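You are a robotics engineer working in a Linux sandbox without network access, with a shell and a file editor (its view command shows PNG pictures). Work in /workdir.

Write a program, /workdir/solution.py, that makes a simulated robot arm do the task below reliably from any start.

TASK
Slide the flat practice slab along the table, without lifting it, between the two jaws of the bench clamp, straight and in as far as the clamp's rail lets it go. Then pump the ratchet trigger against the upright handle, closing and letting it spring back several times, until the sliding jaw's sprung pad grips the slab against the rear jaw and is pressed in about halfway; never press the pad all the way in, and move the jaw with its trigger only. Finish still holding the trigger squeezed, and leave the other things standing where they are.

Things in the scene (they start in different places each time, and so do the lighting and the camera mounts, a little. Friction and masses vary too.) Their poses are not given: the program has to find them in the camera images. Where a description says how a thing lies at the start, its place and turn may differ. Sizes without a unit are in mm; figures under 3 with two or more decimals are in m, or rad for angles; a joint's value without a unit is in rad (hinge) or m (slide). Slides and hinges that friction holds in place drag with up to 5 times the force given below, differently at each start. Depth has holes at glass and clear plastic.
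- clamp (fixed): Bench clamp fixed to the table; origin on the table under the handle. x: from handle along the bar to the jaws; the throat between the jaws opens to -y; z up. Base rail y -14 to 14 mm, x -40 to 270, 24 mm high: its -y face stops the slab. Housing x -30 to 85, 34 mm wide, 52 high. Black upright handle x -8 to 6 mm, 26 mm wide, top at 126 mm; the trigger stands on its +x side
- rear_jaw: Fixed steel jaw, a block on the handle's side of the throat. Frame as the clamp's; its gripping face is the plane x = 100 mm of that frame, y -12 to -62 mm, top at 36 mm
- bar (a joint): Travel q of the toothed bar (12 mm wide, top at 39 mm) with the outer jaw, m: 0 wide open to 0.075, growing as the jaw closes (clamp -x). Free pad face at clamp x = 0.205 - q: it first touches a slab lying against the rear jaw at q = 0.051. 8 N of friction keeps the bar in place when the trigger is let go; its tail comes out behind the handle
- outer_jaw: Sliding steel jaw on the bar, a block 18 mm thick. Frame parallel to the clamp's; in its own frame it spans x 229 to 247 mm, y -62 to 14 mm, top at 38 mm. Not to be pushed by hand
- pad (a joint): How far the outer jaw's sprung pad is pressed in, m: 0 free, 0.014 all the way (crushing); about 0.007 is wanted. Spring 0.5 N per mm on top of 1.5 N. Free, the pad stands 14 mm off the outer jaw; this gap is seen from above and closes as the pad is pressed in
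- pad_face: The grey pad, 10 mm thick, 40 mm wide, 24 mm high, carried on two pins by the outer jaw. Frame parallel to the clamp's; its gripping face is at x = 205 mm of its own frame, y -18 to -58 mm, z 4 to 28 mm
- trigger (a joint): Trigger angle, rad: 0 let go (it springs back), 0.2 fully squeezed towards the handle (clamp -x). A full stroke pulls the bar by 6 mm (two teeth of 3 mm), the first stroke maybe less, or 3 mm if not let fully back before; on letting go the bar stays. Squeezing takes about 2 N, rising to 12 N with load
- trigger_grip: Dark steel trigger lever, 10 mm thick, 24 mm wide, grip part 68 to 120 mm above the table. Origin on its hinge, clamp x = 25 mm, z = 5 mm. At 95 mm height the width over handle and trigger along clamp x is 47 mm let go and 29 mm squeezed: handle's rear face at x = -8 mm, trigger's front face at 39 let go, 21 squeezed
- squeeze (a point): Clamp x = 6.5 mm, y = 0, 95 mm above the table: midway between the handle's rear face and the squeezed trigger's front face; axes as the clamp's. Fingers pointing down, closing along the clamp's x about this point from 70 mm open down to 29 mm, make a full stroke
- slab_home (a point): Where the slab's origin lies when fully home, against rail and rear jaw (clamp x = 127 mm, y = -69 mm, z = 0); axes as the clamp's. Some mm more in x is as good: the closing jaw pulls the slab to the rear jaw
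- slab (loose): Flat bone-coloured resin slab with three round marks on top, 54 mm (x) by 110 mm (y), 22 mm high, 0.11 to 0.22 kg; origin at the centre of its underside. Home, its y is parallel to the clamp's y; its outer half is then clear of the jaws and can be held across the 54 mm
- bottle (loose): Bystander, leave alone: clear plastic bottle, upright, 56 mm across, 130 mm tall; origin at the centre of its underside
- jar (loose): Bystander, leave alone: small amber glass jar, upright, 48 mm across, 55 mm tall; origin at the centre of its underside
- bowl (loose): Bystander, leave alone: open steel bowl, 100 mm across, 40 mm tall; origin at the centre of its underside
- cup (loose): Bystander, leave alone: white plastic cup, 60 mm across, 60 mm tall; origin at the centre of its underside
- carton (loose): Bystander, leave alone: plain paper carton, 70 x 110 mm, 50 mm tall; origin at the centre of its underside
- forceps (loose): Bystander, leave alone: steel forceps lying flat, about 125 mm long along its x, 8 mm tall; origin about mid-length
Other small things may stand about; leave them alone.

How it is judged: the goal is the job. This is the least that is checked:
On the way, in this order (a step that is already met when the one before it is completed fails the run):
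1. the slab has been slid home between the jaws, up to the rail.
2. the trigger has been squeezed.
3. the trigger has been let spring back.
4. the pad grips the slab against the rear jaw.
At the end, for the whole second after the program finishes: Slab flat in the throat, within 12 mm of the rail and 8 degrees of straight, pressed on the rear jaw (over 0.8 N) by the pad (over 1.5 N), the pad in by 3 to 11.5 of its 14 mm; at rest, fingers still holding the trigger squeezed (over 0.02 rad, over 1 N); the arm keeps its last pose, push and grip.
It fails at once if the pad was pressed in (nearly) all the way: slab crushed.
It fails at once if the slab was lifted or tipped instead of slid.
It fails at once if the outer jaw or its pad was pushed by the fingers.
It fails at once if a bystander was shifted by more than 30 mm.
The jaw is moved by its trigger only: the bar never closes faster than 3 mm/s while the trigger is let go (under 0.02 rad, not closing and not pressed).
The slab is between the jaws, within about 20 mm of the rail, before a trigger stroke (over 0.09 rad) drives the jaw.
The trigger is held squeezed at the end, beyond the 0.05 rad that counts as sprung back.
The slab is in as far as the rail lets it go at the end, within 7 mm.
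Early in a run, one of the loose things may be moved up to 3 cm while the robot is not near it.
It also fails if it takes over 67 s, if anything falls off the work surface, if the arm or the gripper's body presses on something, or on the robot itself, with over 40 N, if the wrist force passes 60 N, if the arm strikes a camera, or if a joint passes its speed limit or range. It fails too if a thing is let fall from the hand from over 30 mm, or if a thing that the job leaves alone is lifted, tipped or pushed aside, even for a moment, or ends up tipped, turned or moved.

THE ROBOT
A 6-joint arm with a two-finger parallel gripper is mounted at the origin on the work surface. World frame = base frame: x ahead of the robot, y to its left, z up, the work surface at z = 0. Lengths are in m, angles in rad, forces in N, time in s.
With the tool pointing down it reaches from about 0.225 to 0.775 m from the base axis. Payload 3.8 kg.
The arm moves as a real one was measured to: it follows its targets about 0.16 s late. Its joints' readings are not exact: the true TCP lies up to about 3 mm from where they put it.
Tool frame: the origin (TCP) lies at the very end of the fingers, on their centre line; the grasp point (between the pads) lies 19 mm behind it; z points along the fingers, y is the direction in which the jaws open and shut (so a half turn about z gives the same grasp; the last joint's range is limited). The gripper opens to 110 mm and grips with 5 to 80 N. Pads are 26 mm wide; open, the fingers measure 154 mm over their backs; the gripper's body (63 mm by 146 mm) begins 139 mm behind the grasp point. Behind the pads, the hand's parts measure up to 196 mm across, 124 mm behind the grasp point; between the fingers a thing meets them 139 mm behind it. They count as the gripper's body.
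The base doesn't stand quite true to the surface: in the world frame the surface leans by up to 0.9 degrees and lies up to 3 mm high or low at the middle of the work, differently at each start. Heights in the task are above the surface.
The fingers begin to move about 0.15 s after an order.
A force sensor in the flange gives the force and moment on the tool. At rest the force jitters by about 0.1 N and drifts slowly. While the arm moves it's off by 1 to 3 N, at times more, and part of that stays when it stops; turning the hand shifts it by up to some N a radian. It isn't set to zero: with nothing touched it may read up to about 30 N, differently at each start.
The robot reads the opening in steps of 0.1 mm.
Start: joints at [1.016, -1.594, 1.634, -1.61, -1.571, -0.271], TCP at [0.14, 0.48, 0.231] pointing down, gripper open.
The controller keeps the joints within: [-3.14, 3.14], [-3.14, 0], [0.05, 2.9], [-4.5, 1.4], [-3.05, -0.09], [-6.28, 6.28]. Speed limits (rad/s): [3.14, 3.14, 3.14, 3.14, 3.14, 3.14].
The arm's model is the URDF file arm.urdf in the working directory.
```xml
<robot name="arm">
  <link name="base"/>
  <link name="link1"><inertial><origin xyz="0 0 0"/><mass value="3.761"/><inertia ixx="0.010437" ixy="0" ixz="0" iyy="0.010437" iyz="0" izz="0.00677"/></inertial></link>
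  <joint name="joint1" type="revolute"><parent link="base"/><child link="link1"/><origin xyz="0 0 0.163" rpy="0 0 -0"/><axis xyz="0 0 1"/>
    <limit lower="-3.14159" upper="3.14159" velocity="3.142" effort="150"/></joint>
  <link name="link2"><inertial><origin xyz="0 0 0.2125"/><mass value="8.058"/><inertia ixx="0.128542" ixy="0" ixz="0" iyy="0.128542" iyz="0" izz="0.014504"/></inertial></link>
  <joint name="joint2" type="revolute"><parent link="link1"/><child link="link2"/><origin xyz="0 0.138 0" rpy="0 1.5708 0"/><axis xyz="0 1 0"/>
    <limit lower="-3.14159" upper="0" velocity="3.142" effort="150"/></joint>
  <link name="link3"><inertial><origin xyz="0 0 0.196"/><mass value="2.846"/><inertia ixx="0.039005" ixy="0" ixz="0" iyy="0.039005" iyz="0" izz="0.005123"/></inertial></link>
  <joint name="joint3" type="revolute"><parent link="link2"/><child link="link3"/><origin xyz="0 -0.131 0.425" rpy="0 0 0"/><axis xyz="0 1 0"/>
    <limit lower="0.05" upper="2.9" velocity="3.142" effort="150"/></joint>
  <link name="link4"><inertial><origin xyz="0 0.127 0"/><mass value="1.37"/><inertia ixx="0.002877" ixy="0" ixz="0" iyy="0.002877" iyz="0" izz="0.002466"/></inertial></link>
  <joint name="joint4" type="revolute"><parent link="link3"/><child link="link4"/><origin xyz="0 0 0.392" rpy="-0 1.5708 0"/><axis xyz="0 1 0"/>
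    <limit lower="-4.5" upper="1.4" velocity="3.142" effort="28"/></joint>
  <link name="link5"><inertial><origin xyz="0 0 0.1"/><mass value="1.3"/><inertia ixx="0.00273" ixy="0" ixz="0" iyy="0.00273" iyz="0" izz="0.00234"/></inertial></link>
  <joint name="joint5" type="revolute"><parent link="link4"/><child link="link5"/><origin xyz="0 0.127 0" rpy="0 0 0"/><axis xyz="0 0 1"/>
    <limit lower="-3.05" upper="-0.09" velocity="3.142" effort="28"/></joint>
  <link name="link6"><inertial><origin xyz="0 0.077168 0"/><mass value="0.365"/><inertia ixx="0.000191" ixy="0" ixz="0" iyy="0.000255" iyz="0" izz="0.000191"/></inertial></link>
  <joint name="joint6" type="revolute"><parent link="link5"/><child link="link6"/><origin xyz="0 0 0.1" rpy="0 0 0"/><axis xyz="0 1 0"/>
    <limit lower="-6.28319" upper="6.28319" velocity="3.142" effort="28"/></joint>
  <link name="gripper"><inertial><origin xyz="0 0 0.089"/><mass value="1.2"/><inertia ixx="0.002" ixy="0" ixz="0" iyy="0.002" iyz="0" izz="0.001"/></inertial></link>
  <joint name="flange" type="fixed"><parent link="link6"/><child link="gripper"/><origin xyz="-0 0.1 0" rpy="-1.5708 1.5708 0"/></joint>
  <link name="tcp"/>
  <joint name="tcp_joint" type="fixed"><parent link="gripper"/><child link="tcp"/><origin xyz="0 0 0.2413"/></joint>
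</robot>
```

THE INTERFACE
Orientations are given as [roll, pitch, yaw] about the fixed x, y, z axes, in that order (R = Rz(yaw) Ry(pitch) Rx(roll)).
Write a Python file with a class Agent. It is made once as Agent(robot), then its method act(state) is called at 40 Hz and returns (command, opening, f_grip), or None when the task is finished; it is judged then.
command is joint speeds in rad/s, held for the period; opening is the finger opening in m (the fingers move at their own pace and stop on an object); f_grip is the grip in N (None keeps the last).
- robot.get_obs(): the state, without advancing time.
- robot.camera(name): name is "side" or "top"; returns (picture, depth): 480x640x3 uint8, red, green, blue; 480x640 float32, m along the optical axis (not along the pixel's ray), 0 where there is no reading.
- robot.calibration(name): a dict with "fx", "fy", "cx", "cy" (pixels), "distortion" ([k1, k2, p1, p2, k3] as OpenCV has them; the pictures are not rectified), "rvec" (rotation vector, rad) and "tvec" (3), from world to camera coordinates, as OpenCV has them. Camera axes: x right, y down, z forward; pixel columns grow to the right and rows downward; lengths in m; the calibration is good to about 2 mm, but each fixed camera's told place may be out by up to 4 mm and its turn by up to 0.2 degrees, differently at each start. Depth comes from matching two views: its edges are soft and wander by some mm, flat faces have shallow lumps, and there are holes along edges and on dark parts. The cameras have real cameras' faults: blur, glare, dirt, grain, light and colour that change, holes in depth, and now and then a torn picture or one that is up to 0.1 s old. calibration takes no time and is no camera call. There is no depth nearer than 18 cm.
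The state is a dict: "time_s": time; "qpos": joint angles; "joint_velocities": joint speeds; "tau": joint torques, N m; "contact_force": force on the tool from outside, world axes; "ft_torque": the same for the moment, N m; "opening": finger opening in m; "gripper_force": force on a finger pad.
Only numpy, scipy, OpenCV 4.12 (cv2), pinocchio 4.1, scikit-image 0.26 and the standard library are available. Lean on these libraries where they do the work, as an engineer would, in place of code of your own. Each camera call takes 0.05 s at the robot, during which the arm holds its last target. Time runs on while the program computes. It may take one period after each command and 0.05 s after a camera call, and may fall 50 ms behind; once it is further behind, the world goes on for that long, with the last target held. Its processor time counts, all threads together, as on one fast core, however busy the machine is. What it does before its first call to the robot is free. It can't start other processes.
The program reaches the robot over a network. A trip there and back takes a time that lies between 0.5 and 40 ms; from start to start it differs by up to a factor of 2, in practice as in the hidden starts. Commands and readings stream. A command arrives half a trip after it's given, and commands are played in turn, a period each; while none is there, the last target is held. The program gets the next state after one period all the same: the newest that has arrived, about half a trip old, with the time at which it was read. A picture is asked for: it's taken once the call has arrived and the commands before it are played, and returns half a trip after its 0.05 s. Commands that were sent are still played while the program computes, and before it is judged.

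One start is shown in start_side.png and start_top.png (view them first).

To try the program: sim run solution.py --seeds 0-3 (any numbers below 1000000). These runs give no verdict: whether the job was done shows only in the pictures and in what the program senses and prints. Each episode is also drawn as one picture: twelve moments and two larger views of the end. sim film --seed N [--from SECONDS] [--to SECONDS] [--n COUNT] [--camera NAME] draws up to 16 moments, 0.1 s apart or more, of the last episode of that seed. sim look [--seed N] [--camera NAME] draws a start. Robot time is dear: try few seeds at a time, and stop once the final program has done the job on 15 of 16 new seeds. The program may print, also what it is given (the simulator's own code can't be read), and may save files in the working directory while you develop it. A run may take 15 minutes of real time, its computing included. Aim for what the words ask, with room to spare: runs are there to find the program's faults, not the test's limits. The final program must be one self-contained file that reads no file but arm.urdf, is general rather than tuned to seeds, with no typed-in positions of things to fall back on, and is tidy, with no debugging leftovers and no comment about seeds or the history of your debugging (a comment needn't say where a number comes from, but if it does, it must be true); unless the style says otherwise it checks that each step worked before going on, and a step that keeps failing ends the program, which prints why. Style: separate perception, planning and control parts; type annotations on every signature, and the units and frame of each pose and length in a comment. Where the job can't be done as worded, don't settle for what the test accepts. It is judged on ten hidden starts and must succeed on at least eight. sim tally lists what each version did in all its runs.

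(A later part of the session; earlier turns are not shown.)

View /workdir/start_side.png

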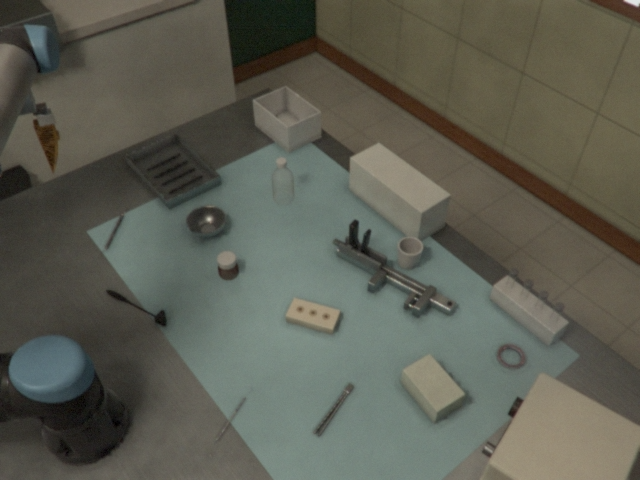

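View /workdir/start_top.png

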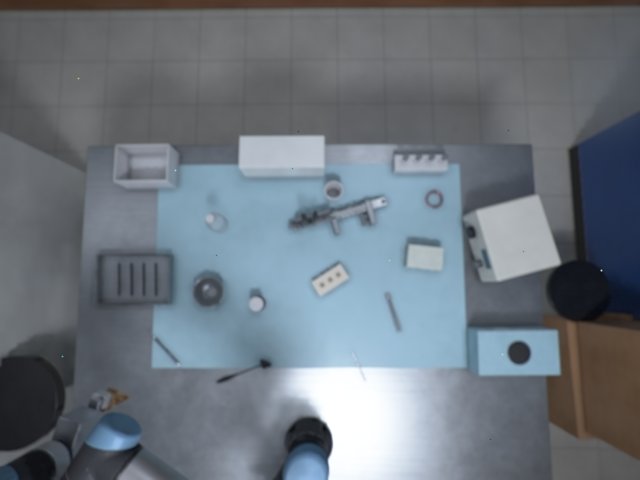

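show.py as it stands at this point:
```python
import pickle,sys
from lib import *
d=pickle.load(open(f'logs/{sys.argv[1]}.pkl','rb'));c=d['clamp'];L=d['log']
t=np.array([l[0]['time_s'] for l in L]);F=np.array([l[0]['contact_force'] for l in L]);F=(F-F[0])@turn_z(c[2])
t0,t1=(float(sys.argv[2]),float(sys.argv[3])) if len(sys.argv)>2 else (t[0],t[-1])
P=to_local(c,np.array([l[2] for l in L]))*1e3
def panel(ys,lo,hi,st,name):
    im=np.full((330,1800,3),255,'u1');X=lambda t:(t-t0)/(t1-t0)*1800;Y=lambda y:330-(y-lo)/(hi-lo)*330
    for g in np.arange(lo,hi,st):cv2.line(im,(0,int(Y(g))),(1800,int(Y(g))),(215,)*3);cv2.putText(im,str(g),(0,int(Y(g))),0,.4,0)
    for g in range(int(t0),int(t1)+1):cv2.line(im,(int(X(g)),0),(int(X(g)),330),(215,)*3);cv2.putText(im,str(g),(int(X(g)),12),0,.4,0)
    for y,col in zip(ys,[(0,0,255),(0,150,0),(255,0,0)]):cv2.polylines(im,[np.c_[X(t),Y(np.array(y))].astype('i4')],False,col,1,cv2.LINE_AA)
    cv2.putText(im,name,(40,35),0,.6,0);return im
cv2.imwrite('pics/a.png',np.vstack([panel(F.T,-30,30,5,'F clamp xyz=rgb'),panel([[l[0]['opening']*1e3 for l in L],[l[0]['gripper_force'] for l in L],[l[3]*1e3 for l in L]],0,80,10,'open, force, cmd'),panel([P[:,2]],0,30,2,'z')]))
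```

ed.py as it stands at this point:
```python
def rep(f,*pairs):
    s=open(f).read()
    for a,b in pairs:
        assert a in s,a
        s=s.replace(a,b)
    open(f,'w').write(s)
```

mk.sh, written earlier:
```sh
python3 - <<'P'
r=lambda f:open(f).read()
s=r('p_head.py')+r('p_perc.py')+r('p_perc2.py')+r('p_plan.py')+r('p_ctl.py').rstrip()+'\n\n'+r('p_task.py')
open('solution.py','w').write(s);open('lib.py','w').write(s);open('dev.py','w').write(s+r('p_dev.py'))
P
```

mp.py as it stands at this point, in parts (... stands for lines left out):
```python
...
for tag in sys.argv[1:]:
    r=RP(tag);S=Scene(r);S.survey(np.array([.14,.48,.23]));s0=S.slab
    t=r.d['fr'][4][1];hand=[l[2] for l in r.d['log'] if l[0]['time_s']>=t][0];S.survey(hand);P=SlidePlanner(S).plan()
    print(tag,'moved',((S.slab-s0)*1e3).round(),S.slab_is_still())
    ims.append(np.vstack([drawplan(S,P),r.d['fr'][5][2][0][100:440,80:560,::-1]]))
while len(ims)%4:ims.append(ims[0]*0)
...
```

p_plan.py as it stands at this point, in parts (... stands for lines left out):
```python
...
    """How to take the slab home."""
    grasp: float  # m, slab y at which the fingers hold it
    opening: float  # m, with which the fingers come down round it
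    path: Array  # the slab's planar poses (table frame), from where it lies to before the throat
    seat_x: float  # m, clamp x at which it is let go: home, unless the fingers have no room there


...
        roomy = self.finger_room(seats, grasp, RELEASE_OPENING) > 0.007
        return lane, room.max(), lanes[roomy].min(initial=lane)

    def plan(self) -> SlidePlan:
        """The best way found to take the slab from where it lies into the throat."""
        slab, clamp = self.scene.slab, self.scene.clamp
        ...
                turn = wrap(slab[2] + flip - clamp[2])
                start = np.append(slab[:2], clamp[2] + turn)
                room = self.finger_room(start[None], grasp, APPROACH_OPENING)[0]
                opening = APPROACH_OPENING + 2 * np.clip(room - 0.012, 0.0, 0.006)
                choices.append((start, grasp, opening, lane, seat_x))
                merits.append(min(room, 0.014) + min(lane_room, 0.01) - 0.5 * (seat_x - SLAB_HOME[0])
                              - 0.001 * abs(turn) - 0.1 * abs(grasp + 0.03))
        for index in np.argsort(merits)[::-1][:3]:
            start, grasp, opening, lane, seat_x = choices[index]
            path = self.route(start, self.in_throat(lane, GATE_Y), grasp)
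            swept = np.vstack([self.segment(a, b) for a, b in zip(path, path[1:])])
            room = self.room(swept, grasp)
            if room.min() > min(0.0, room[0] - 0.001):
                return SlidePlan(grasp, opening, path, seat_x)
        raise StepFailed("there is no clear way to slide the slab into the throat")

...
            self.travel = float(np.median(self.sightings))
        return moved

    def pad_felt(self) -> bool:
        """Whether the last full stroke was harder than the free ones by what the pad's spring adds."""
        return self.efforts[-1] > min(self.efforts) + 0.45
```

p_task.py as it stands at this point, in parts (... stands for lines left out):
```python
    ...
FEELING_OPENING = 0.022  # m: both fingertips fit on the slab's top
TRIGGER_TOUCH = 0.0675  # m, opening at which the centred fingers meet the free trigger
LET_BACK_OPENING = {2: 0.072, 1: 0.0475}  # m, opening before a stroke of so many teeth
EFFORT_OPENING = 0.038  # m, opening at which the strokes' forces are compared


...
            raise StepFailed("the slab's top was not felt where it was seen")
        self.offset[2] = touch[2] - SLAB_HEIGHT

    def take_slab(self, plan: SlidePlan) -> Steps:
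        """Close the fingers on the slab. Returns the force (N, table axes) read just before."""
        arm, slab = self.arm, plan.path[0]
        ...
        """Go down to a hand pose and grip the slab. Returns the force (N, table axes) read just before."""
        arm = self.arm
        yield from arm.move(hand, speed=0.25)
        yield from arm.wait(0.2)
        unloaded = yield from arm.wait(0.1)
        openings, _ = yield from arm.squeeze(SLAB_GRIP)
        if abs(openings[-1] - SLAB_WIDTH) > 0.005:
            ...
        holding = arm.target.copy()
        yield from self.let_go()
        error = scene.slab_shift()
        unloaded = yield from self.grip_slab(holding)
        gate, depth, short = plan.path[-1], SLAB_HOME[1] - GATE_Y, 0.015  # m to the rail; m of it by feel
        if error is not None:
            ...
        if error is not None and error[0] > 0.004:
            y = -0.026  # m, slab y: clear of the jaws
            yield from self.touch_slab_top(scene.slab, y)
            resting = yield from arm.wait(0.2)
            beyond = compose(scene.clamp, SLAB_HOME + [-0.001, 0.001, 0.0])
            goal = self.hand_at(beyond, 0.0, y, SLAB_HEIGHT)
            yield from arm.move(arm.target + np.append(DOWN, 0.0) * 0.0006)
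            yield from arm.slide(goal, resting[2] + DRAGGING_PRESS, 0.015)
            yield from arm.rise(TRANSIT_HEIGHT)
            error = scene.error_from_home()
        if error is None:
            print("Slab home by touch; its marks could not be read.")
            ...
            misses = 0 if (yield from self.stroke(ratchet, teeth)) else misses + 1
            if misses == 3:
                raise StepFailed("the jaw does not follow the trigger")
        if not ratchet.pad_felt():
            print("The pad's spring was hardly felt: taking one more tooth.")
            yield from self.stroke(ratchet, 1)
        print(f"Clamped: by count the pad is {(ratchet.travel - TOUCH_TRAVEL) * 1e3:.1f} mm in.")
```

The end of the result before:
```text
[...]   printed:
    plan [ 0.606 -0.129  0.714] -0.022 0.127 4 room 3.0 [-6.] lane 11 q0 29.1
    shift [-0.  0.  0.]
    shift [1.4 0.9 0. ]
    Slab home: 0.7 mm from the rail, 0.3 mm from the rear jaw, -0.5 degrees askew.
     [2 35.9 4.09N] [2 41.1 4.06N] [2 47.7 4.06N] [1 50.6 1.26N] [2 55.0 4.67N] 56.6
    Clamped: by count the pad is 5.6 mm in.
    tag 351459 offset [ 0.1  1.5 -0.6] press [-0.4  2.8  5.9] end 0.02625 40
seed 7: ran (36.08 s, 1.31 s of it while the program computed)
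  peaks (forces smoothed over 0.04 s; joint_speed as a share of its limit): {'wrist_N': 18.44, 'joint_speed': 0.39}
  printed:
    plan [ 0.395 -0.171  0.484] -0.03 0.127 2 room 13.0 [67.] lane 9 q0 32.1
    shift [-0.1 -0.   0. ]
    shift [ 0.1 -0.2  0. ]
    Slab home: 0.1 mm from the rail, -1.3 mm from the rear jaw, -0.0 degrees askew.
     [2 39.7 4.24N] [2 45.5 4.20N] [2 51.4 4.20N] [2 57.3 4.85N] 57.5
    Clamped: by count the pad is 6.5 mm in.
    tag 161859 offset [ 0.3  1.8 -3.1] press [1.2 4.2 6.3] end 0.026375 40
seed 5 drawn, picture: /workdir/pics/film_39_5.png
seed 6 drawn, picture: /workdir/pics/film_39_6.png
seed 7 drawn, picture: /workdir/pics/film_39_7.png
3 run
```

```bash
cd /workdir; sed -i 's/S.slab_is_still()/S.slab_shift()/' mp.py; python3 show.py 351459 6 24; cp pics/a.png pics/b.png; python3 mp.py 351459 161859 916932 139215
```

View /workdir/pics/a.png

View /workdir/pics/b.png

```text
351459 moved [24. -1. -3.] [3.80181024e-05 4.42600808e-05 0.00000000e+00]
161859 moved [-14.  -8.   5.] [2.08231615e-05 1.33978752e-04 0.00000000e+00]
916932 moved [-11.  11.   3.] [-9.05564100e-05  4.55301483e-05  0.00000000e+00]
139215 moved [ 1.  2. -3.] [-1.98845352e-05  2.33687193e-05  0.00000000e+00]
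```

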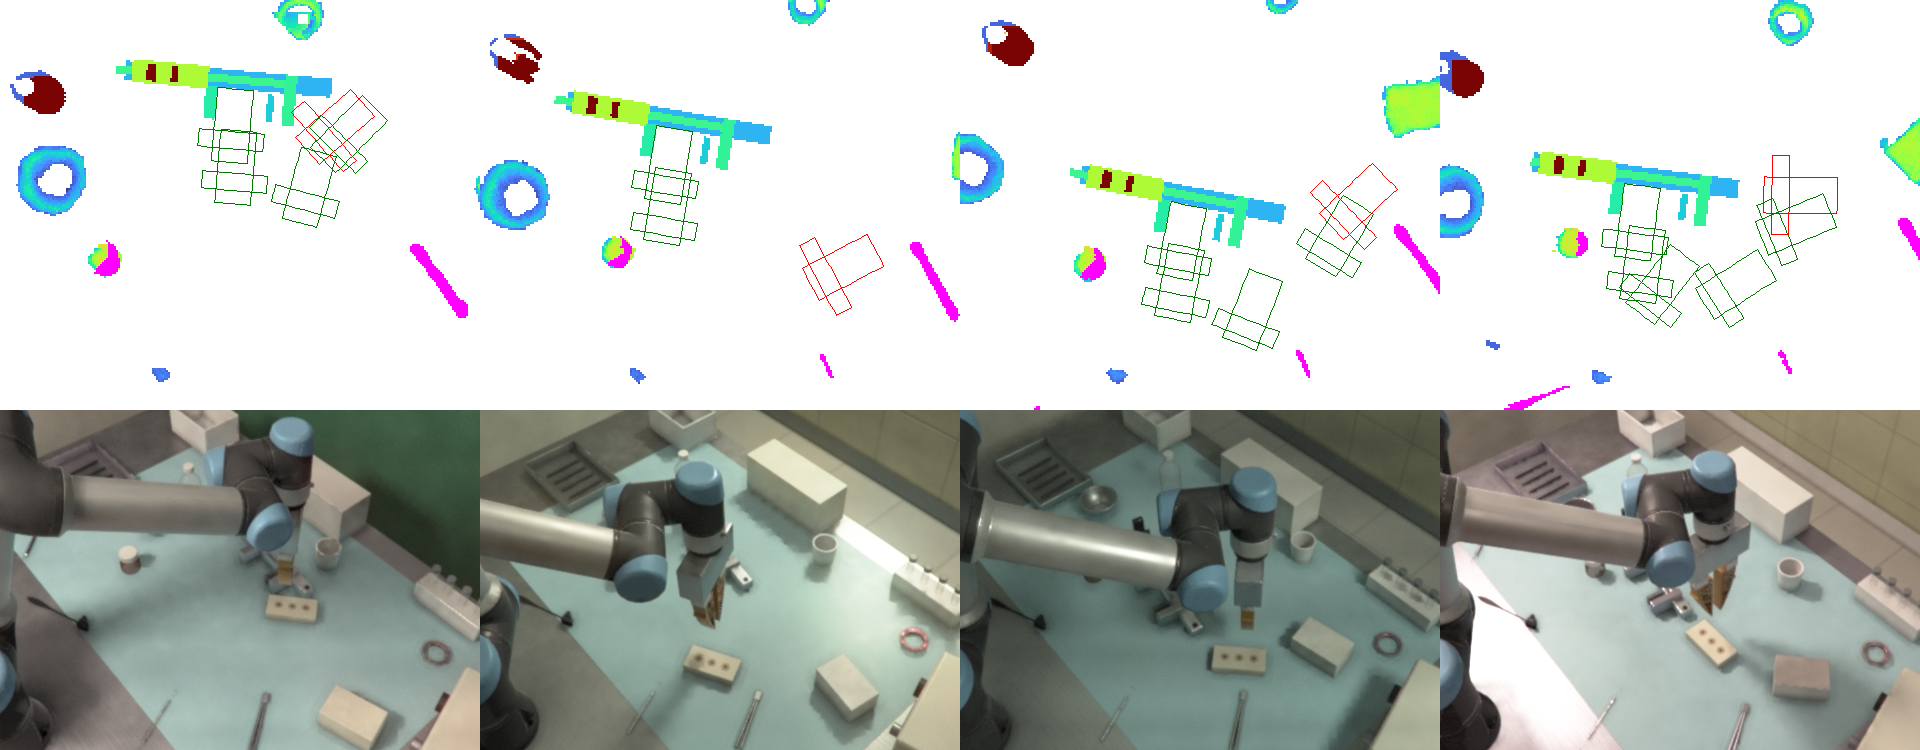

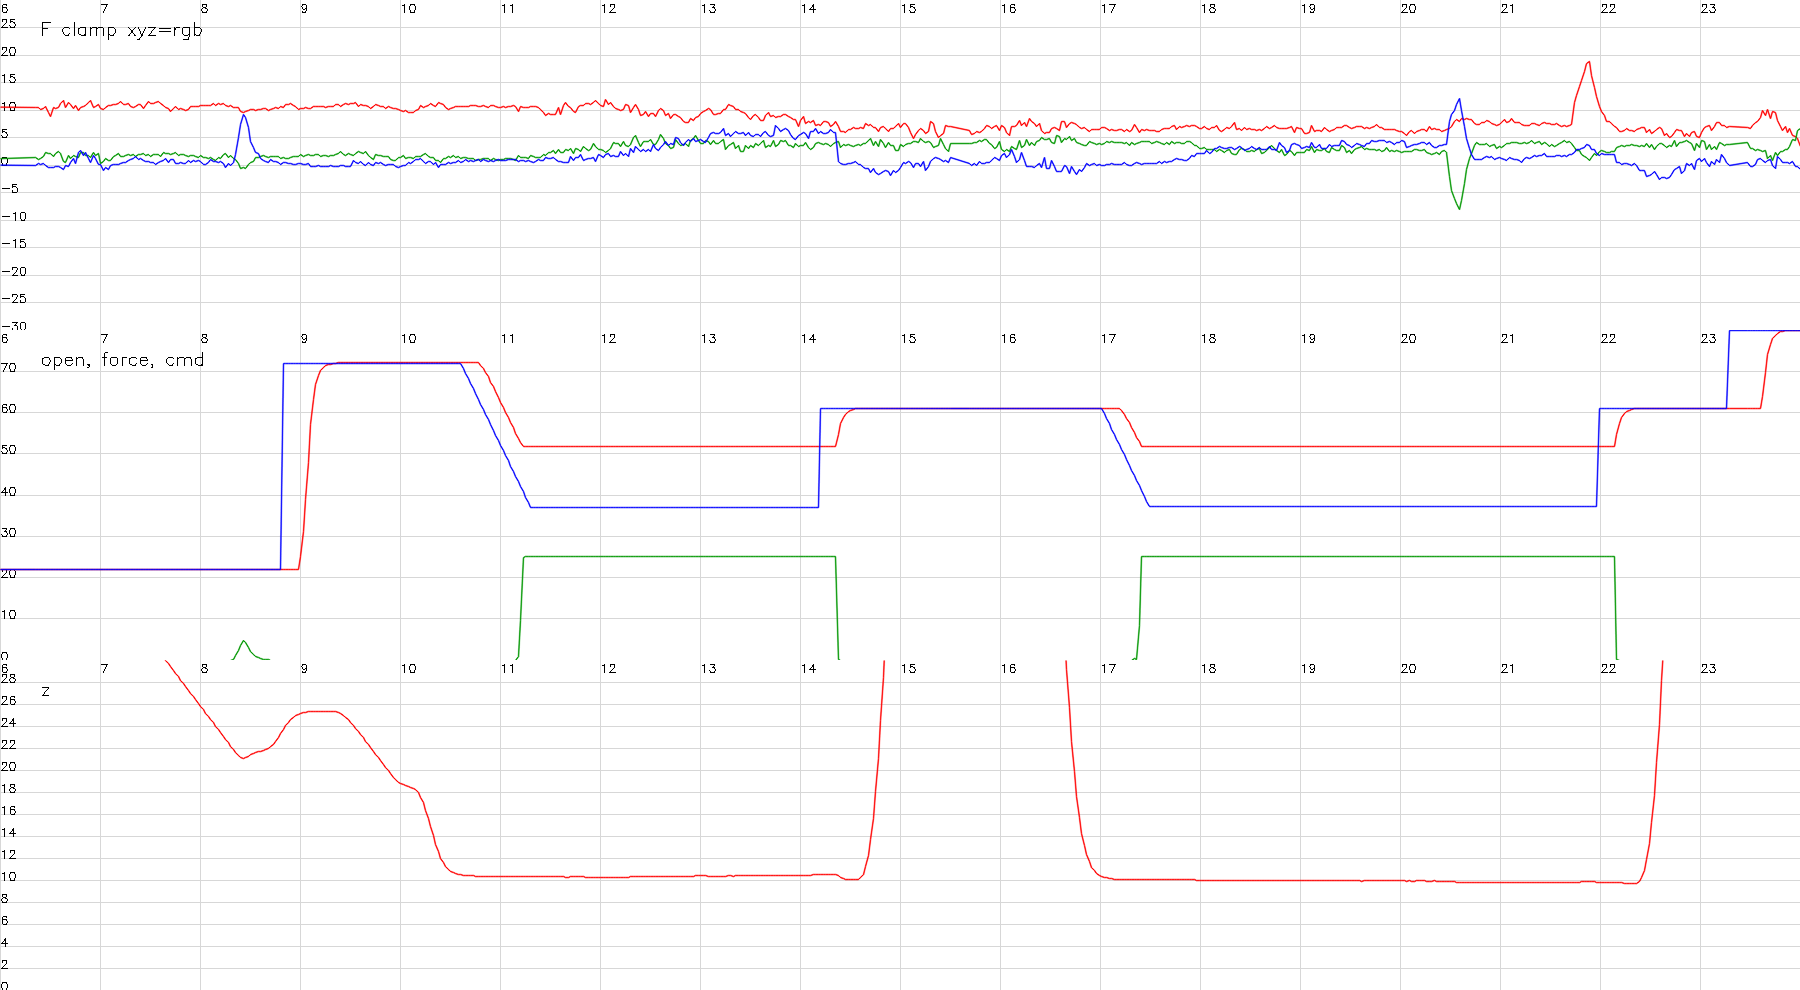

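```bash
cd /workdir; python3 - <<'E'
from ed import rep
rep('p_plan.py',("    path: Array  # the slab's planar poses (table frame), from where it lies to before the throat\n",
"    cramped: bool  # whether it is first dragged by its top to where the fingers have room\n    path: Array  # the slab's planar poses (table frame), from where it is gripped to before the throat\n"),
("    def plan(self)",'''    def way_out(self, start: Array, grasp: float) -> Array:
        """A slab pose near `start` (both planar, table frame) with room for open fingers at slab y `grasp` (m)."""
        ends = np.array([start + turn_z(angle)[:, 0] * 0.022 for angle in np.arange(24) * np.pi / 12])
        slab_room = [self.nearest(self.everything, self.segment(start, end)[2:], SLAB_OUTLINE).min()
                     for end in ends]
        return ends[np.argmax(np.minimum(self.finger_room(ends, grasp, APPROACH_OPENING), slab_room))]

    def plan(self)'''),
('''                opening = APPROACH_OPENING + 2 * np.clip(room - 0.012, 0.0, 0.006)
                choices.append((start, grasp, opening, lane, seat_x))''','''                choices.append((start, grasp, room, lane, seat_x))'''),
('''            start, grasp, opening, lane, seat_x = choices[index]
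''','''            start, grasp, room, lane, seat_x = choices[index]
            opening, cramped = APPROACH_OPENING + 2 * np.clip(room - 0.012, 0.0, 0.006), room < 0.008
            if cramped:
                start = self.way_out(start, grasp)
'''),
('''            room = self.room(swept, grasp)
            if room.min() > min(0.0, room[0] - 0.001):''','''            rooms = self.room(swept, grasp)
            if rooms.min() > min(0.0, rooms[0] - 0.001):'''),
("SlidePlan(grasp, opening, path","SlidePlan(grasp, opening, cramped, path"))
s=open('p_task.py').read()
a=s.index("    def take_slab");b=s.index("        yield from arm.wait(0.2)\n        unloaded")
s=s[:a]+'''    def drag_by_top(self, goal: Array, y: float) -> Steps:
        """With the fingertips resting on the slab at slab y (m), drag it to a planar pose (table frame)."""
        arm = self.arm
        resting = yield from arm.wait(0.2)
        yield from arm.move(arm.target + np.append(DOWN, 0.0) * 0.0006)
        hand = self.hand_at(goal, 0.0, y, SLAB_HEIGHT)
        if not (yield from arm.slide(hand, resting[2] + DRAGGING_PRESS, 0.02)):
            raise StepFailed("the slab met something while dragged by its top")
        yield from arm.wait(0.15)
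        self.scene.slab = goal

    def take_slab(self, plan: SlidePlan) -> Steps:
        """Feel for the slab and grip it. Returns the force (N, table axes) read with nothing held."""
        yield from self.touch_slab_top(np.append(self.scene.slab[:2], plan.path[0, 2]), plan.grasp)
        if plan.cramped:
            yield from self.drag_by_top(plan.path[0], plan.grasp)
        return (yield from self.grip_slab(self.hand_at(plan.path[0], 0.0, plan.grasp, GRASP_HEIGHT), plan.opening))

    def grip_slab(self, hand: Array, opening: float) -> Steps:
        """Come down to a hand pose at an opening (m) and grip. Returns the force (N) read just before."""
        arm = self.arm
        for extra in (0.0, 0.008):  # m of opening
            yield from arm.move(hand + [0.0, 0.0, SLAB_HEIGHT - GRASP_HEIGHT + 0.004, 0.0], speed=0.3)
            yield from arm.open_fingers(opening + extra)
            if (yield from arm.feel(DOWN, 0.007, 5.0)) is None:
                break
        else:
            raise StepFailed("a finger came down on the slab")
        yield from arm.move(hand)
'''+s[b:]
a=s.index("            resting = yield from arm.wait(0.2)\n            beyond");b=s.index("            yield from arm.rise(TRANSIT_HEIGHT)\n            error")
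s=s[:a]+"            yield from self.drag_by_top(compose(scene.clamp, SLAB_HOME + [-0.001, 0.001, 0.0]), y)\n"+s[b:]
open('p_task.py','w').write(s)
rep('p_task.py',("self.grip_slab(holding)","self.grip_slab(holding, RELEASE_OPENING)"),
("            yield from self.stroke(ratchet, 1)\n","            if not (yield from self.stroke(ratchet, 1)):\n                raise StepFailed(\"the pad was neither felt nor seen to grip\")\n"),
('''print(f"Clamped: by count the pad is {(ratchet.travel - TOUCH_TRAVEL) * 1e3:.1f} mm in.")''',
'''print(f"Clamped: by count the pad is {(ratchet.travel - TOUCH_TRAVEL) * 1e3:.1f} mm in; "
              f"its spring added {ratchet.added_effort():.2f} N to the last full stroke.")'''),
("if not ratchet.pad_felt():","if ratchet.added_effort() < PAD_EFFORT:"),
("EFFORT_OPENING = ","PAD_EFFORT = 0.45  # N, least that a half pressed pad adds to a stroke\nEFFORT_OPENING = "))
s=open('p_plan.py').read()
s=s[:s.index("    def pad_felt")]+'''    def added_effort(self) -> float:
        """How much harder (N) the last full stroke was than the easiest: the pad's spring."""
        return self.efforts[-1] - min(self.efforts) if self.efforts else 0.0


'''
open('p_plan.py','w').write(s)
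E
sh mk.sh; sim run dev.py --seeds 6-6
```

```bash
cd /workdir; sed -n '/^# Planning/,$p' solution.py | head -c 29000; awk 'length>120{print FILENAME": "NR}' solution.py
```

```text
seed 6: ran (39.28 s, 1.21 s of it while the program computed)
  peaks (forces smoothed over 0.04 s; joint_speed as a share of its limit): {'wrist_N': 16.28, 'joint_speed': 0.33}
  printed:
    plan [ 0.606 -0.129  0.713] -0.022 0.127 3 room 18.0 [16.] lane 11 q0 29.1
    shift [-0.  0.  0.]
    shift [1.3 1.1 0. ]
    Slab home: 0.3 mm from the rail, 0.2 mm from the rear jaw, 0.1 degrees askew.
     [2 35.7 4.10N] [2 41.5 4.07N] [2 47.8 4.07N] [1 50.4 1.26N] [2 55.2 4.68N] 56.6
    Clamped: by count the pad is 5.6 mm in; its spring added 0.62 N to the last full stroke.
    tag 351459 offset [ 0.1  1.2 -0.6] press [-0.9  2.8  5.7] end 0.02625 40
seed 6 drawn, picture: /workdir/pics/film_40_6.png
1 run
```

```text
# Planning
# ======================================================================================

APPROACH_OPENING, RELEASE_OPENING = 0.072, 0.061  # m, round the slab
GATE_Y = JAW_TIP_Y - SLAB_LENGTH / 2 - 0.014  # m, clamp y of the slab lined up before the throat
TOOTH = 0.003  # m of bar travel
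GOAL_TRAVEL = TOUCH_TRAVEL + 0.007  # m: the pad is half in


@dataclass
class SlidePlan:
    """How to take the slab home."""
    grasp: float  # m, slab y at which the fingers hold it
    opening: float  # m, with which the fingers come down round it
    cramped: bool  # whether it is first dragged by its top to where the fingers have room
    path: Array  # the slab's planar poses (table frame), from where it is gripped to before the throat
    seat_x: float  # m, clamp x at which it is let go: home, unless the fingers have no room there


def lookout(scene: Scene) -> Array:
    """A TCP place (m, table frame) close over the slab that leaves it in the side camera's view."""
    away = scene.slab[:2] - scene.cameras["side"].origin[:2]
    place = scene.slab[:2] + 0.045 * away / np.linalg.norm(away)
    below = scene.heights[np.linalg.norm(MAP_POINTS[..., :2] - place, axis=2) < 0.075]
    return np.append(place, max(0.075, below.max() + 0.02))


def outline(half_width: float, y0: float, y1: float) -> Array:
    """Points (n, 2; m, slab frame) round a rectangle that is symmetric about the slab's y axis."""
    corners = np.array([[-half_width, y0], [half_width, y0], [half_width, y1], [-half_width, y1]])
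    return np.vstack([np.linspace(a, b, int(np.linalg.norm(b - a) / 0.01) + 1, endpoint=False)
                      for a, b in zip(corners, np.roll(corners, -1, axis=0))])


SLAB_OUTLINE = outline(SLAB_WIDTH / 2, -SLAB_LENGTH / 2, SLAB_LENGTH / 2)  # m, slab frame


class SlidePlanner:
    """Finds a grasp and a way over the table that keep the slab and the hand clear of all else."""

    STEP = np.array([0.01, 0.01, np.radians(10)])  # m, m, rad: the search grid
    # For things taller than a height, the thickness and half width of a finger beside them (m).
    FINGER_LAYERS = ((0.0, 0.022, 0.013), (0.045, 0.029, 0.014), (0.07, 0.044, 0.032))

    def __init__(self, scene: Scene) -> None:
        self.scene = scene
        self.solid = [self.distance_map(scene.heights > layer[0]) for layer in self.FINGER_LAYERS]
        self.flat = self.distance_map(scene.flat)
        self.everything = np.minimum(self.solid[0], self.flat)

    @staticmethod
    def distance_map(occupied: Array) -> Array:
        """Signed distance (m) from each map cell to the occupied ones."""
        outside, inside = (cv2.distanceTransform(mask.astype(np.uint8), cv2.DIST_L2, cv2.DIST_MASK_PRECISE)
                           for mask in (~occupied, occupied))
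        return (outside - inside - 0.5) * CELL

    @staticmethod
    def nearest(distances: Array, poses: Array, shape: Array) -> Array:
        """Least value (m) of a distance map on a shape (slab frame) at slab poses (n, 3; table frame)."""
        terms = np.column_stack([poses[:, :2] - MAP_ORIGIN, np.cos(poses[:, 2]), np.sin(poses[:, 2])])
        row, column, cos, sin = (terms / CELL).astype(np.float32).T[..., None]
        x, y = shape.astype(np.float32).T
        return cv2.remap(distances, column + sin * x + cos * y, row + cos * x - sin * y,
                         cv2.INTER_LINEAR).min(axis=1)

    def finger_room(self, poses: Array, grasp: float, opening: float = SLAB_WIDTH) -> Array:
        """Room (m) round fingers at slab y `grasp`, opened to `opening` (m), at slab poses (n, 3)."""
        shapes = [outline(opening / 2 + thickness, grasp - half, grasp + half)
                  for _, thickness, half in self.FINGER_LAYERS]
        rooms = [self.nearest(distances, poses, shape) for distances, shape in zip(self.solid, shapes)]
        # The fingertips pass just above flat things, so these count for less.
        return np.min([*rooms, np.maximum(self.nearest(self.flat, poses, shapes[0]), 0.0) + 0.005], axis=0)

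    def room(self, poses: Array, grasp: float) -> Array:
        """Room (m) round the slab, held at slab y `grasp` (m), at slab poses (n, 3; table frame)."""
        return np.minimum(self.finger_room(poses, grasp), self.nearest(self.everything, poses, SLAB_OUTLINE))

    def toll(self, poses: Array, grasp: float) -> Array:
        """Cost per grid step at slab poses (n, 3; table frame): steep near things or out of reach."""
        radius = np.hypot(poses[:, 0] - grasp * np.sin(poses[:, 2]), poses[:, 1] + grasp * np.cos(poses[:, 2]))
        room = np.minimum(self.room(poses, grasp), 0.275 - np.abs(radius - WORK_CENTRE[0]))
        return 1.0 + np.exp((0.022 - np.maximum(room, -0.01)) / 0.005)

    def segment(self, start: Array, end: Array) -> Array:
        """Closely spaced planar poses from one to another."""
        return np.linspace(start, end, int(3 * np.linalg.norm((end - start) / self.STEP)) + 2)

    def route(self, start: Array, goal: Array, grasp: float) -> Array:
        """The corners of a cheap way between two slab poses (table frame)."""
        margin = np.array([0.13, 0.13, 0.9])  # m, m, rad searched beyond the two poses
        low = goal - np.ceil((goal - np.minimum(start, goal) + margin) / self.STEP) * self.STEP
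        shape = np.ceil((np.maximum(start, goal) + margin - low) / self.STEP).astype(int)
        grid = low + np.moveaxis(np.indices(shape), 0, -1) * self.STEP
        search = MCP_Geometric(np.reshape([self.toll(sheet.reshape(-1, 3), grasp) for sheet in grid], shape))
        first, last = (tuple(np.rint((pose - low) / self.STEP).astype(int)) for pose in (start, goal))
        search.find_costs([first], [last])
        nodes = [start, *(grid[cell] for cell in search.traceback(last)[1:-1]), goal]

        stop_cost = 8.0  # grid steps that a halt at a corner is worth
        best = [(0.0, [start])]
        for end in nodes[1:]:
            options = []
            for cost, corners in best:
                length = np.linalg.norm((end - corners[-1]) / self.STEP)
                leg = length * self.toll(self.segment(corners[-1], end), grasp).mean()
                options.append((cost + leg + stop_cost, [*corners, end]))
            best.append(options[int(np.argmin([cost for cost, _ in options]))])
        return np.array(best[-1][1])

    def in_throat(self, x: float, y: float) -> Array:
        """Planar pose (table frame) of the slab lying straight at clamp x, y (m)."""
        return compose(self.scene.clamp, np.array([x, y, 0.0]))

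    def entry(self, grasp: float) -> tuple[float, float, float]:
        """Clamp x (m) of the roomiest lane into the throat, its room (m), and clamp x of the seat."""
        lanes = np.arange(SLAB_HOME[0], OPEN_PAD_X - self.scene.travel - SLAB_WIDTH / 2, 0.0005)
        if len(lanes) == 0:
            raise StepFailed("the jaws are not open wide enough for the slab")
        seats = np.array([self.in_throat(x, SLAB_HOME[1]) for x in lanes])
        fingers = [self.finger_room(self.segment(self.in_throat(x, GATE_Y), seat), grasp).min()
                   for x, seat in zip(lanes, seats)]
        gates = self.room(np.array([self.in_throat(x, GATE_Y) for x in lanes]), grasp)
        room = np.min([fingers, gates, lanes - lanes[0], lanes[-1] - lanes], axis=0)
        lane = lanes[room.argmax()]
        roomy = self.finger_room(seats, grasp, RELEASE_OPENING) > 0.007
        return lane, room.max(), lanes[roomy].min(initial=lane)

    def way_out(self, start: Array, grasp: float) -> Array:
        """A slab pose near `start` (both planar, table frame) with room for open fingers at slab y `grasp` (m)."""
        ends = np.array([start + turn_z(angle)[:, 0] * 0.022 for angle in np.arange(24) * np.pi / 12])
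        slab_room = [self.nearest(self.everything, self.segment(start, end)[2:], SLAB_OUTLINE).min()
                     for end in ends]
        return ends[np.argmax(np.minimum(self.finger_room(ends, grasp, APPROACH_OPENING), slab_room))]

    def plan(self) -> SlidePlan:
        """The best way found to take the slab from where it lies into the throat."""
        slab, clamp = self.scene.slab, self.scene.clamp
        choices, merits = [], []
        for grasp in (-0.022, -0.030, -0.038):  # m, slab y
            lane, lane_room, seat_x = self.entry(grasp)
            for flip in (0.0, np.pi):
                turn = wrap(slab[2] + flip - clamp[2])
                start = np.append(slab[:2], clamp[2] + turn)
                room = self.finger_room(start[None], grasp, APPROACH_OPENING)[0]
                choices.append((start, grasp, room, lane, seat_x))
                merits.append(min(room, 0.014) + min(lane_room, 0.01) - 0.5 * (seat_x - SLAB_HOME[0])
                              - 0.001 * abs(turn) - 0.1 * abs(grasp + 0.03))
        for index in np.argsort(merits)[::-1][:3]:
            start, grasp, room, lane, seat_x = choices[index]
            opening, cramped = APPROACH_OPENING + 2 * np.clip(room - 0.012, 0.0, 0.006), room < 0.008
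            if cramped:
                start = self.way_out(start, grasp)
            path = self.route(start, self.in_throat(lane, GATE_Y), grasp)
            swept = np.vstack([self.segment(a, b) for a, b in zip(path, path[1:])])
            rooms = self.room(swept, grasp)
            if rooms.min() > min(0.0, rooms[0] - 0.001):
                return SlidePlan(grasp, opening, cramped, path, seat_x)
        raise StepFailed("there is no clear way to slide the slab into the throat")


class Ratchet:
    """Keeps track of the bar and chooses the strokes.

    The jaw is measured by eye while the pad stands free. Once the gap behind the pad closes the
    jaw's edge no longer shows truly, so from there on the teeth are counted.
    """

    def __init__(self, travel: float) -> None:
        self.travel = travel  # m, best estimate
        self.last_seen = travel  # m
        self.sightings: list[float] = []  # m, measured travels, each carried on by the later strokes
        self.efforts: list[float] = []  # N on a finger at the same point of each full stroke

    def teeth_wanted(self) -> int:
        """Teeth for the next stroke, none at the goal. An odd tooth is taken before the last stroke."""
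        left = round(GOAL_TRAVEL / TOOTH) - round(self.travel / TOOTH)
        return 1 if left == 3 else int(np.clip(left, 0, 2))

    def record(self, teeth: int, seen: Optional[float], effort: float) -> bool:
        """Note a stroke, the travel seen after it (m) and its effort (N). True if the jaw was seen to move."""
        advance = teeth * TOOTH
        self.travel += advance
        self.sightings = [travel + advance for travel in self.sightings]
        if teeth == 2:
            self.efforts.append(effort)
        if seen is None:
            return False
        moved, self.last_seen = seen - self.last_seen > 0.0005, seen
        if seen < TOUCH_TRAVEL + TOOTH / 2:
            if self.travel - seen > 0.75 * TOOTH:  # a tooth was missed
                self.sightings = []
            self.sightings.append(seen)
            self.travel = float(np.median(self.sightings))
        return moved

    def added_effort(self) -> float:
        """How much harder (N) the last full stroke was than the easiest: the pad's spring."""
        return self.efforts[-1] - min(self.efforts) if self.efforts else 0.0


# ======================================================================================
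# Control
# ======================================================================================

PERIOD = 0.025  # s
TOOL_DOWN = np.array([[0.0, 1.0, 0.0], [1.0, 0.0, 0.0], [0.0, 0.0, -1.0]])  # jaws along x


class Arm:
    """Moves the downward-pointing hand. Each motion is a generator of one command per period.

    A "hand pose" is (x, y, z, yaw): the TCP (m) and the direction in which the jaws close (rad),
    in the table frame.
    """

    def __init__(self, model: pin.Model, state: State, table: pin.SE3) -> None:
        self.model, self.data, self.tcp = model, model.createData(), model.getFrameId("tcp")
        self.table = table  # the table frame in the world
        self.state = state
        self.joints = np.array(state["qpos"], float)  # rad, the target reached by the commands sent
        self.target = self.hand_pose(self.joints)  # hand pose
        self.opening, self.grip = 0.11, 20.0  # m, N

    def placement(self, joints: Array) -> pin.SE3:
        """The tool frame in the world at these joint angles (rad)."""
        pin.framesForwardKinematics(self.model, self.data, joints)
        return self.data.oMf[self.tcp]

    def hand_pose(self, joints: Array) -> Array:
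        """The hand pose at these joint angles (rad)."""
        tool = self.table.actInv(self.placement(joints))
        return np.append(tool.translation, np.arctan2(tool.rotation[1, 1], tool.rotation[0, 1]))

    @property
    def position(self) -> Array:
        """Measured TCP (m, table frame)."""
        return self.hand_pose(np.array(self.state["qpos"], float))[:3]

    @property
    def force(self) -> Array:
        """Force on the tool (N, table axes), sensor bias included."""
        return self.table.rotation.T @ self.state["contact_force"]

    def command(self, pose: Array) -> Command:
        """The command that takes the target to a nearby hand pose in one period."""
        goal = self.table * pin.SE3(turn_z(pose[3]) @ TOOL_DOWN, pose[:3].copy())
        joints = self.joints.copy()
        for _ in range(3):
            error = pin.log6(self.placement(joints).actInv(goal)).vector
            jacobian = pin.computeFrameJacobian(self.model, self.data, joints, self.tcp)
            joints += np.linalg.solve(jacobian.T @ jacobian + 1e-6 * np.eye(6), jacobian.T @ error)
        if np.any(joints < self.model.lowerPositionLimit + 0.03) or np.any(
                joints > self.model.upperPositionLimit - 0.03):
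            raise StepFailed("the next move is out of the arm's reach")
        speeds = (joints - self.joints) / PERIOD
        speeds /= max(1.0, np.max(np.abs(speeds) / (0.7 * self.model.velocityLimit)))
        self.joints += speeds * PERIOD
        self.target = np.array(pose, float)
        return speeds, self.opening, self.grip

    def wait(self, duration: float) -> Steps:
        """Hold still for a time (s); returns the mean force (N, table axes)."""
        forces = []
        for _ in range(round(duration / PERIOD)):
            yield self.command(self.target)
            forces.append(self.force)
        return np.mean(forces, axis=0)

    def line(self, goal: Array, speed: float, turn_rate: float) -> Array:
        """Hand poses, one a period, to a goal hand pose, at peak rates in m/s and rad/s."""
        change = goal - self.target
        duration = max(0.3, np.pi / 2 * np.linalg.norm(change[:3]) / speed, np.pi / 2 * abs(change[3]) / turn_rate)
        phase = np.linspace(0.0, np.pi, int(duration / PERIOD) + 2)[1:]
        return self.target + np.outer((1 - np.cos(phase)) / 2, change)

    def move(self, goal: Array, speed: float = 0.45, turn_rate: float = 1.4) -> Steps:
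        """Move in a straight line to a hand pose, at peak rates in m/s and rad/s."""
        for pose in self.line(np.asarray(goal), speed, turn_rate):
            yield self.command(pose)

    def slide(self, goal: Array, support: float, speed: float) -> Steps:
        """Drag the slab to a hand pose at a peak speed (m/s), pressing it lightly on the table.

        `support` is the upward force (N) to keep reading. Returns False if something is in the way.
        """
        softness = 1.2e-4  # m/s per N
        height, usual = self.target[2], self.force[:2]
        for pose in self.line(goal, speed, 0.9):
            height += softness * (self.force[2] - support) * PERIOD
            height = pose[2] = np.clip(height, goal[2] - 0.003, goal[2] + 0.0005)
            yield self.command(pose)
            usual += 0.03 * (self.force[:2] - usual)
            if np.linalg.norm(self.force[:2] - usual) > 13.0:
                yield from self.move(np.append(self.position, pose[3]))
                return False
        return True

    def feel(self, direction: Array, distance: float, threshold: float) -> Steps:
        """Creep along a unit vector (table axes) for up to a distance (m) until something resists.

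        Returns the TCP (m, table frame) at which the force rose by `threshold` (N), or None.
        """
        speed = 0.012  # m/s
        start, usual = self.target.copy(), self.force @ direction
        for tick in range(round(distance / speed / PERIOD) + 8):
            yield self.command(start + np.append(direction, 0.0) * min(distance, tick * speed * PERIOD))
            usual += 0.04 * (self.force @ direction - usual)
            if usual - self.force @ direction > threshold:
                touch = self.position
                self.target = start + np.append(direction, 0.0) * ((touch - start[:3]) @ direction - 0.0004)
                yield from self.wait(0.15)
                return touch
        return None

    def rise(self, height: float) -> Steps:
        """Move straight up to a TCP height (m, table frame)."""
        yield from self.move(np.array([*self.target[:2], height, self.target[3]]), speed=0.3)
        yield from self.wait(0.1)

    def open_fingers(self, opening: float) -> Steps:
        """Take the fingers to an opening (m) at which they are free to stand."""
        self.opening = opening
        yield from self.wait(0.25)
        for _ in range(80):
            if abs(self.state["opening"] - opening) < 0.0007:
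                return
            yield self.command(self.target)
        raise StepFailed("the fingers did not open")

    def close_until_touch(self, least: float) -> Steps:
        """Close slowly, at most to `least` (m), and reopen. Returns the opening (m) at first touch, or None."""
        wide, touch = self.opening, None
        while touch is None and self.opening > least:
            self.opening -= 0.025 * PERIOD
            yield self.command(self.target)
            if self.state["gripper_force"] > 0.3:
                touch = self.state["opening"]
        self.opening = wide
        return touch

    def squeeze(self, grip: float) -> Steps:
        """Close steadily until the fingers stall at a grip (N). Returns the openings (m) and pad forces (N)."""
        self.grip, readings = grip, []
        while len(readings) < 120:
            self.opening = max(self.opening - 0.05 * PERIOD, 0.01)
            yield self.command(self.target)
            readings.append((self.state["opening"], self.state["gripper_force"]))
            if len(readings) > 5 and readings[-5][1] > 0.9 * grip and readings[-5][0] - readings[-1][0] < 0.0003:
                break
        return np.transpose(readings)


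# ======================================================================================
# The job
# ======================================================================================

DOWN = np.array([0.0, 0.0, -1.0])  # table axes
TRANSIT_HEIGHT = 0.18  # m, TCP above the table
GRASP_HEIGHT = 0.011  # m, TCP above the table: on the slab's sides, over things that lie flat
SQUEEZE_X, SQUEEZE_HEIGHT = 0.007, 0.082  # m, TCP in the clamp frame
SLAB_GRIP, SQUEEZE_GRIP = 25.0, 40.0  # N
SLIDING_PRESS, DRAGGING_PRESS = 4.0, 6.0  # N, down on the slab: held by its sides; by its top
FEELING_OPENING = 0.022  # m: both fingertips fit on the slab's top
TRIGGER_TOUCH = 0.0675  # m, opening at which the centred fingers meet the free trigger
LET_BACK_OPENING = {2: 0.072, 1: 0.0475}  # m, opening before a stroke of so many teeth
PAD_EFFORT = 0.45  # N, least that a half pressed pad adds to a stroke
EFFORT_OPENING = 0.038  # m, opening at which the strokes' forces are compared


class Agent:
    """Runs the job step by step, and ends it with the reason if a step keeps failing."""

    def __init__(self, robot: Any) -> None:
        model = pin.buildModelFromUrdf("arm.urdf")
        self.robot = robot
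        self.arm: Optional[Arm] = None
        self.scene: Optional[Scene] = None
        self.offset = np.zeros(3)  # m, table axes: where the arm feels things, less where they are seen
        self.steps = self.job(model)

    def act(self, state: State) -> Optional[Command]:
        """The next command, or None when the job is over."""
        if self.arm is not None:
            self.arm.state = state
        try:
            return next(self.steps, None)
        except StepFailed as failure:
            print(f"Stopped: {failure}.")
            return None

    def job(self, model: pin.Model) -> Steps:
        """Look, slide the slab home, then close the clamp on it."""
        self.scene = Scene(self.robot)
        self.arm = Arm(model, self.robot.get_obs(), self.scene.table)
        self.scene.survey(self.arm.position)
        for attempts_left in (1, 0):
            try:
                plan = yield from self.approach_slab()
                unloaded = yield from self.take_slab(plan)
                yield from self.slide_home(plan, unloaded)
                yield from self.let_go()
                yield from self.confirm_slab_home()
                break
            except StepFailed as failure:
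                yield from self.let_go()
                if not attempts_left:
                    raise
                print(f"Trying again: {failure}.")
        yield from self.straddle_trigger()
        yield from self.pump()

    def hand_at(self, pose: Array, x: float, y: float, z: float) -> Array:
        """Hand pose for a TCP at x, y, z (m) in the frame of a planar pose, closing along its x."""
        yaw = self.arm.target[3] + wrap(pose[2] - self.arm.target[3], np.pi)
        return np.append(from_local(pose, np.array([x, y, z])) + self.offset, yaw)

    def fly_to(self, hand: Array) -> Steps:
        """Move to a hand pose, or to its half turn if that leaves the last joint more range."""
        arm = self.arm
        swing = np.arctan2(hand[1], hand[0]) - np.arctan2(arm.target[1], arm.target[0])
        wrist = arm.joints[5] + swing - (hand[3] - arm.target[3])
        unwind = wrist - wrap(wrist, np.pi) if abs(wrist) > 2.0 else 0.0
        yield from arm.move(hand + [0.0, 0.0, 0.0, unwind])

    def approach_slab(self) -> Steps:
        """Come close to the slab, which may be moved until then, and return a plan once it lies still."""
        arm, scene = self.arm, self.scene
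        x, y, z = lookout(scene)
        place = np.array([x, y, scene.slab[2]])
        arm.opening = FEELING_OPENING
        yield from self.fly_to(self.hand_at(place, 0.0, 0.0, TRANSIT_HEIGHT))
        yield from arm.move(self.hand_at(place, 0.0, 0.0, z), speed=0.25)
        for _ in range(3):
            yield from arm.wait(0.8)
            scene.survey(arm.position)
            plan = SlidePlanner(scene).plan()
            shift = scene.slab_shift()
            if shift is not None and np.linalg.norm(shift) < 0.002:
                break
        return plan

    def touch_slab_top(self, slab: Array, y: float) -> Steps:
        """Rest the fingertips on a slab (planar pose, table frame) at slab y (m), and note its height."""
        arm = self.arm
        arm.opening = FEELING_OPENING
        yield from arm.move(self.hand_at(slab, 0.0, y, arm.target[2]), speed=0.2)
        yield from arm.move(self.hand_at(slab, 0.0, y, SLAB_HEIGHT + 0.011), speed=0.2)
        yield from arm.wait(0.25)
        touch = yield from arm.feel(DOWN, 0.022, 3.5)
        if touch is None:
            raise StepFailed("the slab's top was not felt where it was seen")
        self.offset[2] = touch[2] - SLAB_HEIGHT

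    def drag_by_top(self, goal: Array, y: float) -> Steps:
        """With the fingertips resting on the slab at slab y (m), drag it to a planar pose (table frame)."""
        arm = self.arm
        resting = yield from arm.wait(0.2)
        yield from arm.move(arm.target + np.append(DOWN, 0.0) * 0.0006)
        hand = self.hand_at(goal, 0.0, y, SLAB_HEIGHT)
        if not (yield from arm.slide(hand, resting[2] + DRAGGING_PRESS, 0.02)):
            raise StepFailed("the slab met something while dragged by its top")
        yield from arm.wait(0.15)
        self.scene.slab = goal

    def take_slab(self, plan: SlidePlan) -> Steps:
        """Feel for the slab and grip it. Returns the force (N, table axes) read with nothing held."""
        yield from self.touch_slab_top(np.append(self.scene.slab[:2], plan.path[0, 2]), plan.grasp)
        if plan.cramped:
            yield from self.drag_by_top(plan.path[0], plan.grasp)
        return (yield from self.grip_slab(self.hand_at(plan.path[0], 0.0, plan.grasp, GRASP_HEIGHT), plan.opening))

    def grip_slab(self, hand: Array, opening: float) -> Steps:
        """Come down to a hand pose at an opening (m) and grip. Returns the force (N) read just before."""
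        arm = self.arm
        for extra in (0.0, 0.008):  # m of opening
            yield from arm.move(hand + [0.0, 0.0, SLAB_HEIGHT - GRASP_HEIGHT + 0.004, 0.0], speed=0.3)
            yield from arm.open_fingers(opening + extra)
            if (yield from arm.feel(DOWN, 0.007, 5.0)) is None:
                break
        else:
            raise StepFailed("a finger came down on the slab")
        yield from arm.move(hand)
        yield from arm.wait(0.2)
        unloaded = yield from arm.wait(0.1)
        openings, _ = yield from arm.squeeze(SLAB_GRIP)
        if abs(openings[-1] - SLAB_WIDTH) > 0.005:
            raise StepFailed(f"the fingers closed to {openings[-1] * 1e3:.0f} mm, not to the slab's width")
        return unloaded

    def slide_home(self, plan: SlidePlan, unloaded: Array) -> Steps:
        """Slide the held slab into the throat, up to the rail, and over towards the rear jaw."""
        arm, scene = self.arm, self.scene
        clamp_x, clamp_y, _ = turn_z(scene.clamp[2]).T
        hand_turn = arm.target[3] - plan.path[0, 2]

        def slide_to(slab: Array, speed: float) -> Steps:
            """Slide the slab to a planar pose (table frame) at a peak speed (m/s)."""
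            hand = np.append(self.hand_at(slab, 0.0, plan.grasp, GRASP_HEIGHT)[:3], slab[2] + hand_turn)
            free = yield from arm.slide(hand, unloaded[2] + SLIDING_PRESS, speed)
            held_at = np.append(arm.target[:2] - self.offset[:2], arm.target[3] - hand_turn)
            scene.slab = compose(held_at, np.array([0.0, -plan.grasp, 0.0]))
            if not free:
                raise StepFailed("the slab met something on its way")

        for corner in plan.path[1:]:
            yield from slide_to(corner, 0.13)

        # Before the throat, take the hand out of the way to see how far the cameras and the arm disagree.
        holding = arm.target.copy()
        yield from self.let_go()
        error = scene.slab_shift()
        unloaded = yield from self.grip_slab(holding, RELEASE_OPENING)
        gate, depth, short = plan.path[-1], SLAB_HOME[1] - GATE_Y, 0.015  # m to the rail; m of it by feel
        if error is not None:
            self.offset -= clamp_x * (error @ clamp_x)
            depth, short = depth - error @ clamp_y, 0.008
            yield from slide_to(gate, 0.03)
        yield from slide_to(compose(gate, np.array([0.0, depth - short, 0.0])), 0.045)
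        if (yield from arm.feel(clamp_y, 2.2 * short, 7.0)) is None:
            raise StepFailed("the rail was not felt")

        gap = relative(scene.clamp, gate)[0] - plan.seat_x
        if plan.seat_x > SLAB_HOME[0]:
            yield from arm.move(arm.target - np.append(clamp_x, 0.0) * gap, speed=0.015)
            return
        touch = yield from arm.feel(-clamp_x, gap + 0.012, 7.0)
        if touch is None:
            raise StepFailed("the rear jaw was not felt")
        self.offset += clamp_x * (to_local(scene.clamp, touch - self.offset)[0] - SLAB_HOME[0])

    def let_go(self) -> Steps:
        """Open the fingers a little and rise straight up."""
        yield from self.arm.open_fingers(max(self.arm.opening, RELEASE_OPENING))
        yield from self.arm.rise(TRANSIT_HEIGHT)

    def confirm_slab_home(self) -> Steps:
        """Check by eye that the slab is home; drag it there by its top if it is short of the rear jaw."""
        arm, scene = self.arm, self.scene
        error = scene.error_from_home()
        if error is not None and error[0] > 0.004:
            y = -0.026  # m, slab y: clear of the jaws
            yield from self.touch_slab_top(scene.slab, y)
            yield from self.drag_by_top(compose(scene.clamp, SLAB_HOME + [-0.001, 0.001, 0.0]), y)
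            yield from arm.rise(TRANSIT_HEIGHT)
            error = scene.error_from_home()
        if error is None:
            print("Slab home by touch; its marks could not be read.")
            return
        where = (f"{-error[1] * 1e3:.1f} mm from the rail, {error[0] * 1e3:.1f} mm from the rear jaw, "
                 f"{np.degrees(error[2]):.1f} degrees askew")
        if error[1] < -0.005 or abs(error[2]) > n
```

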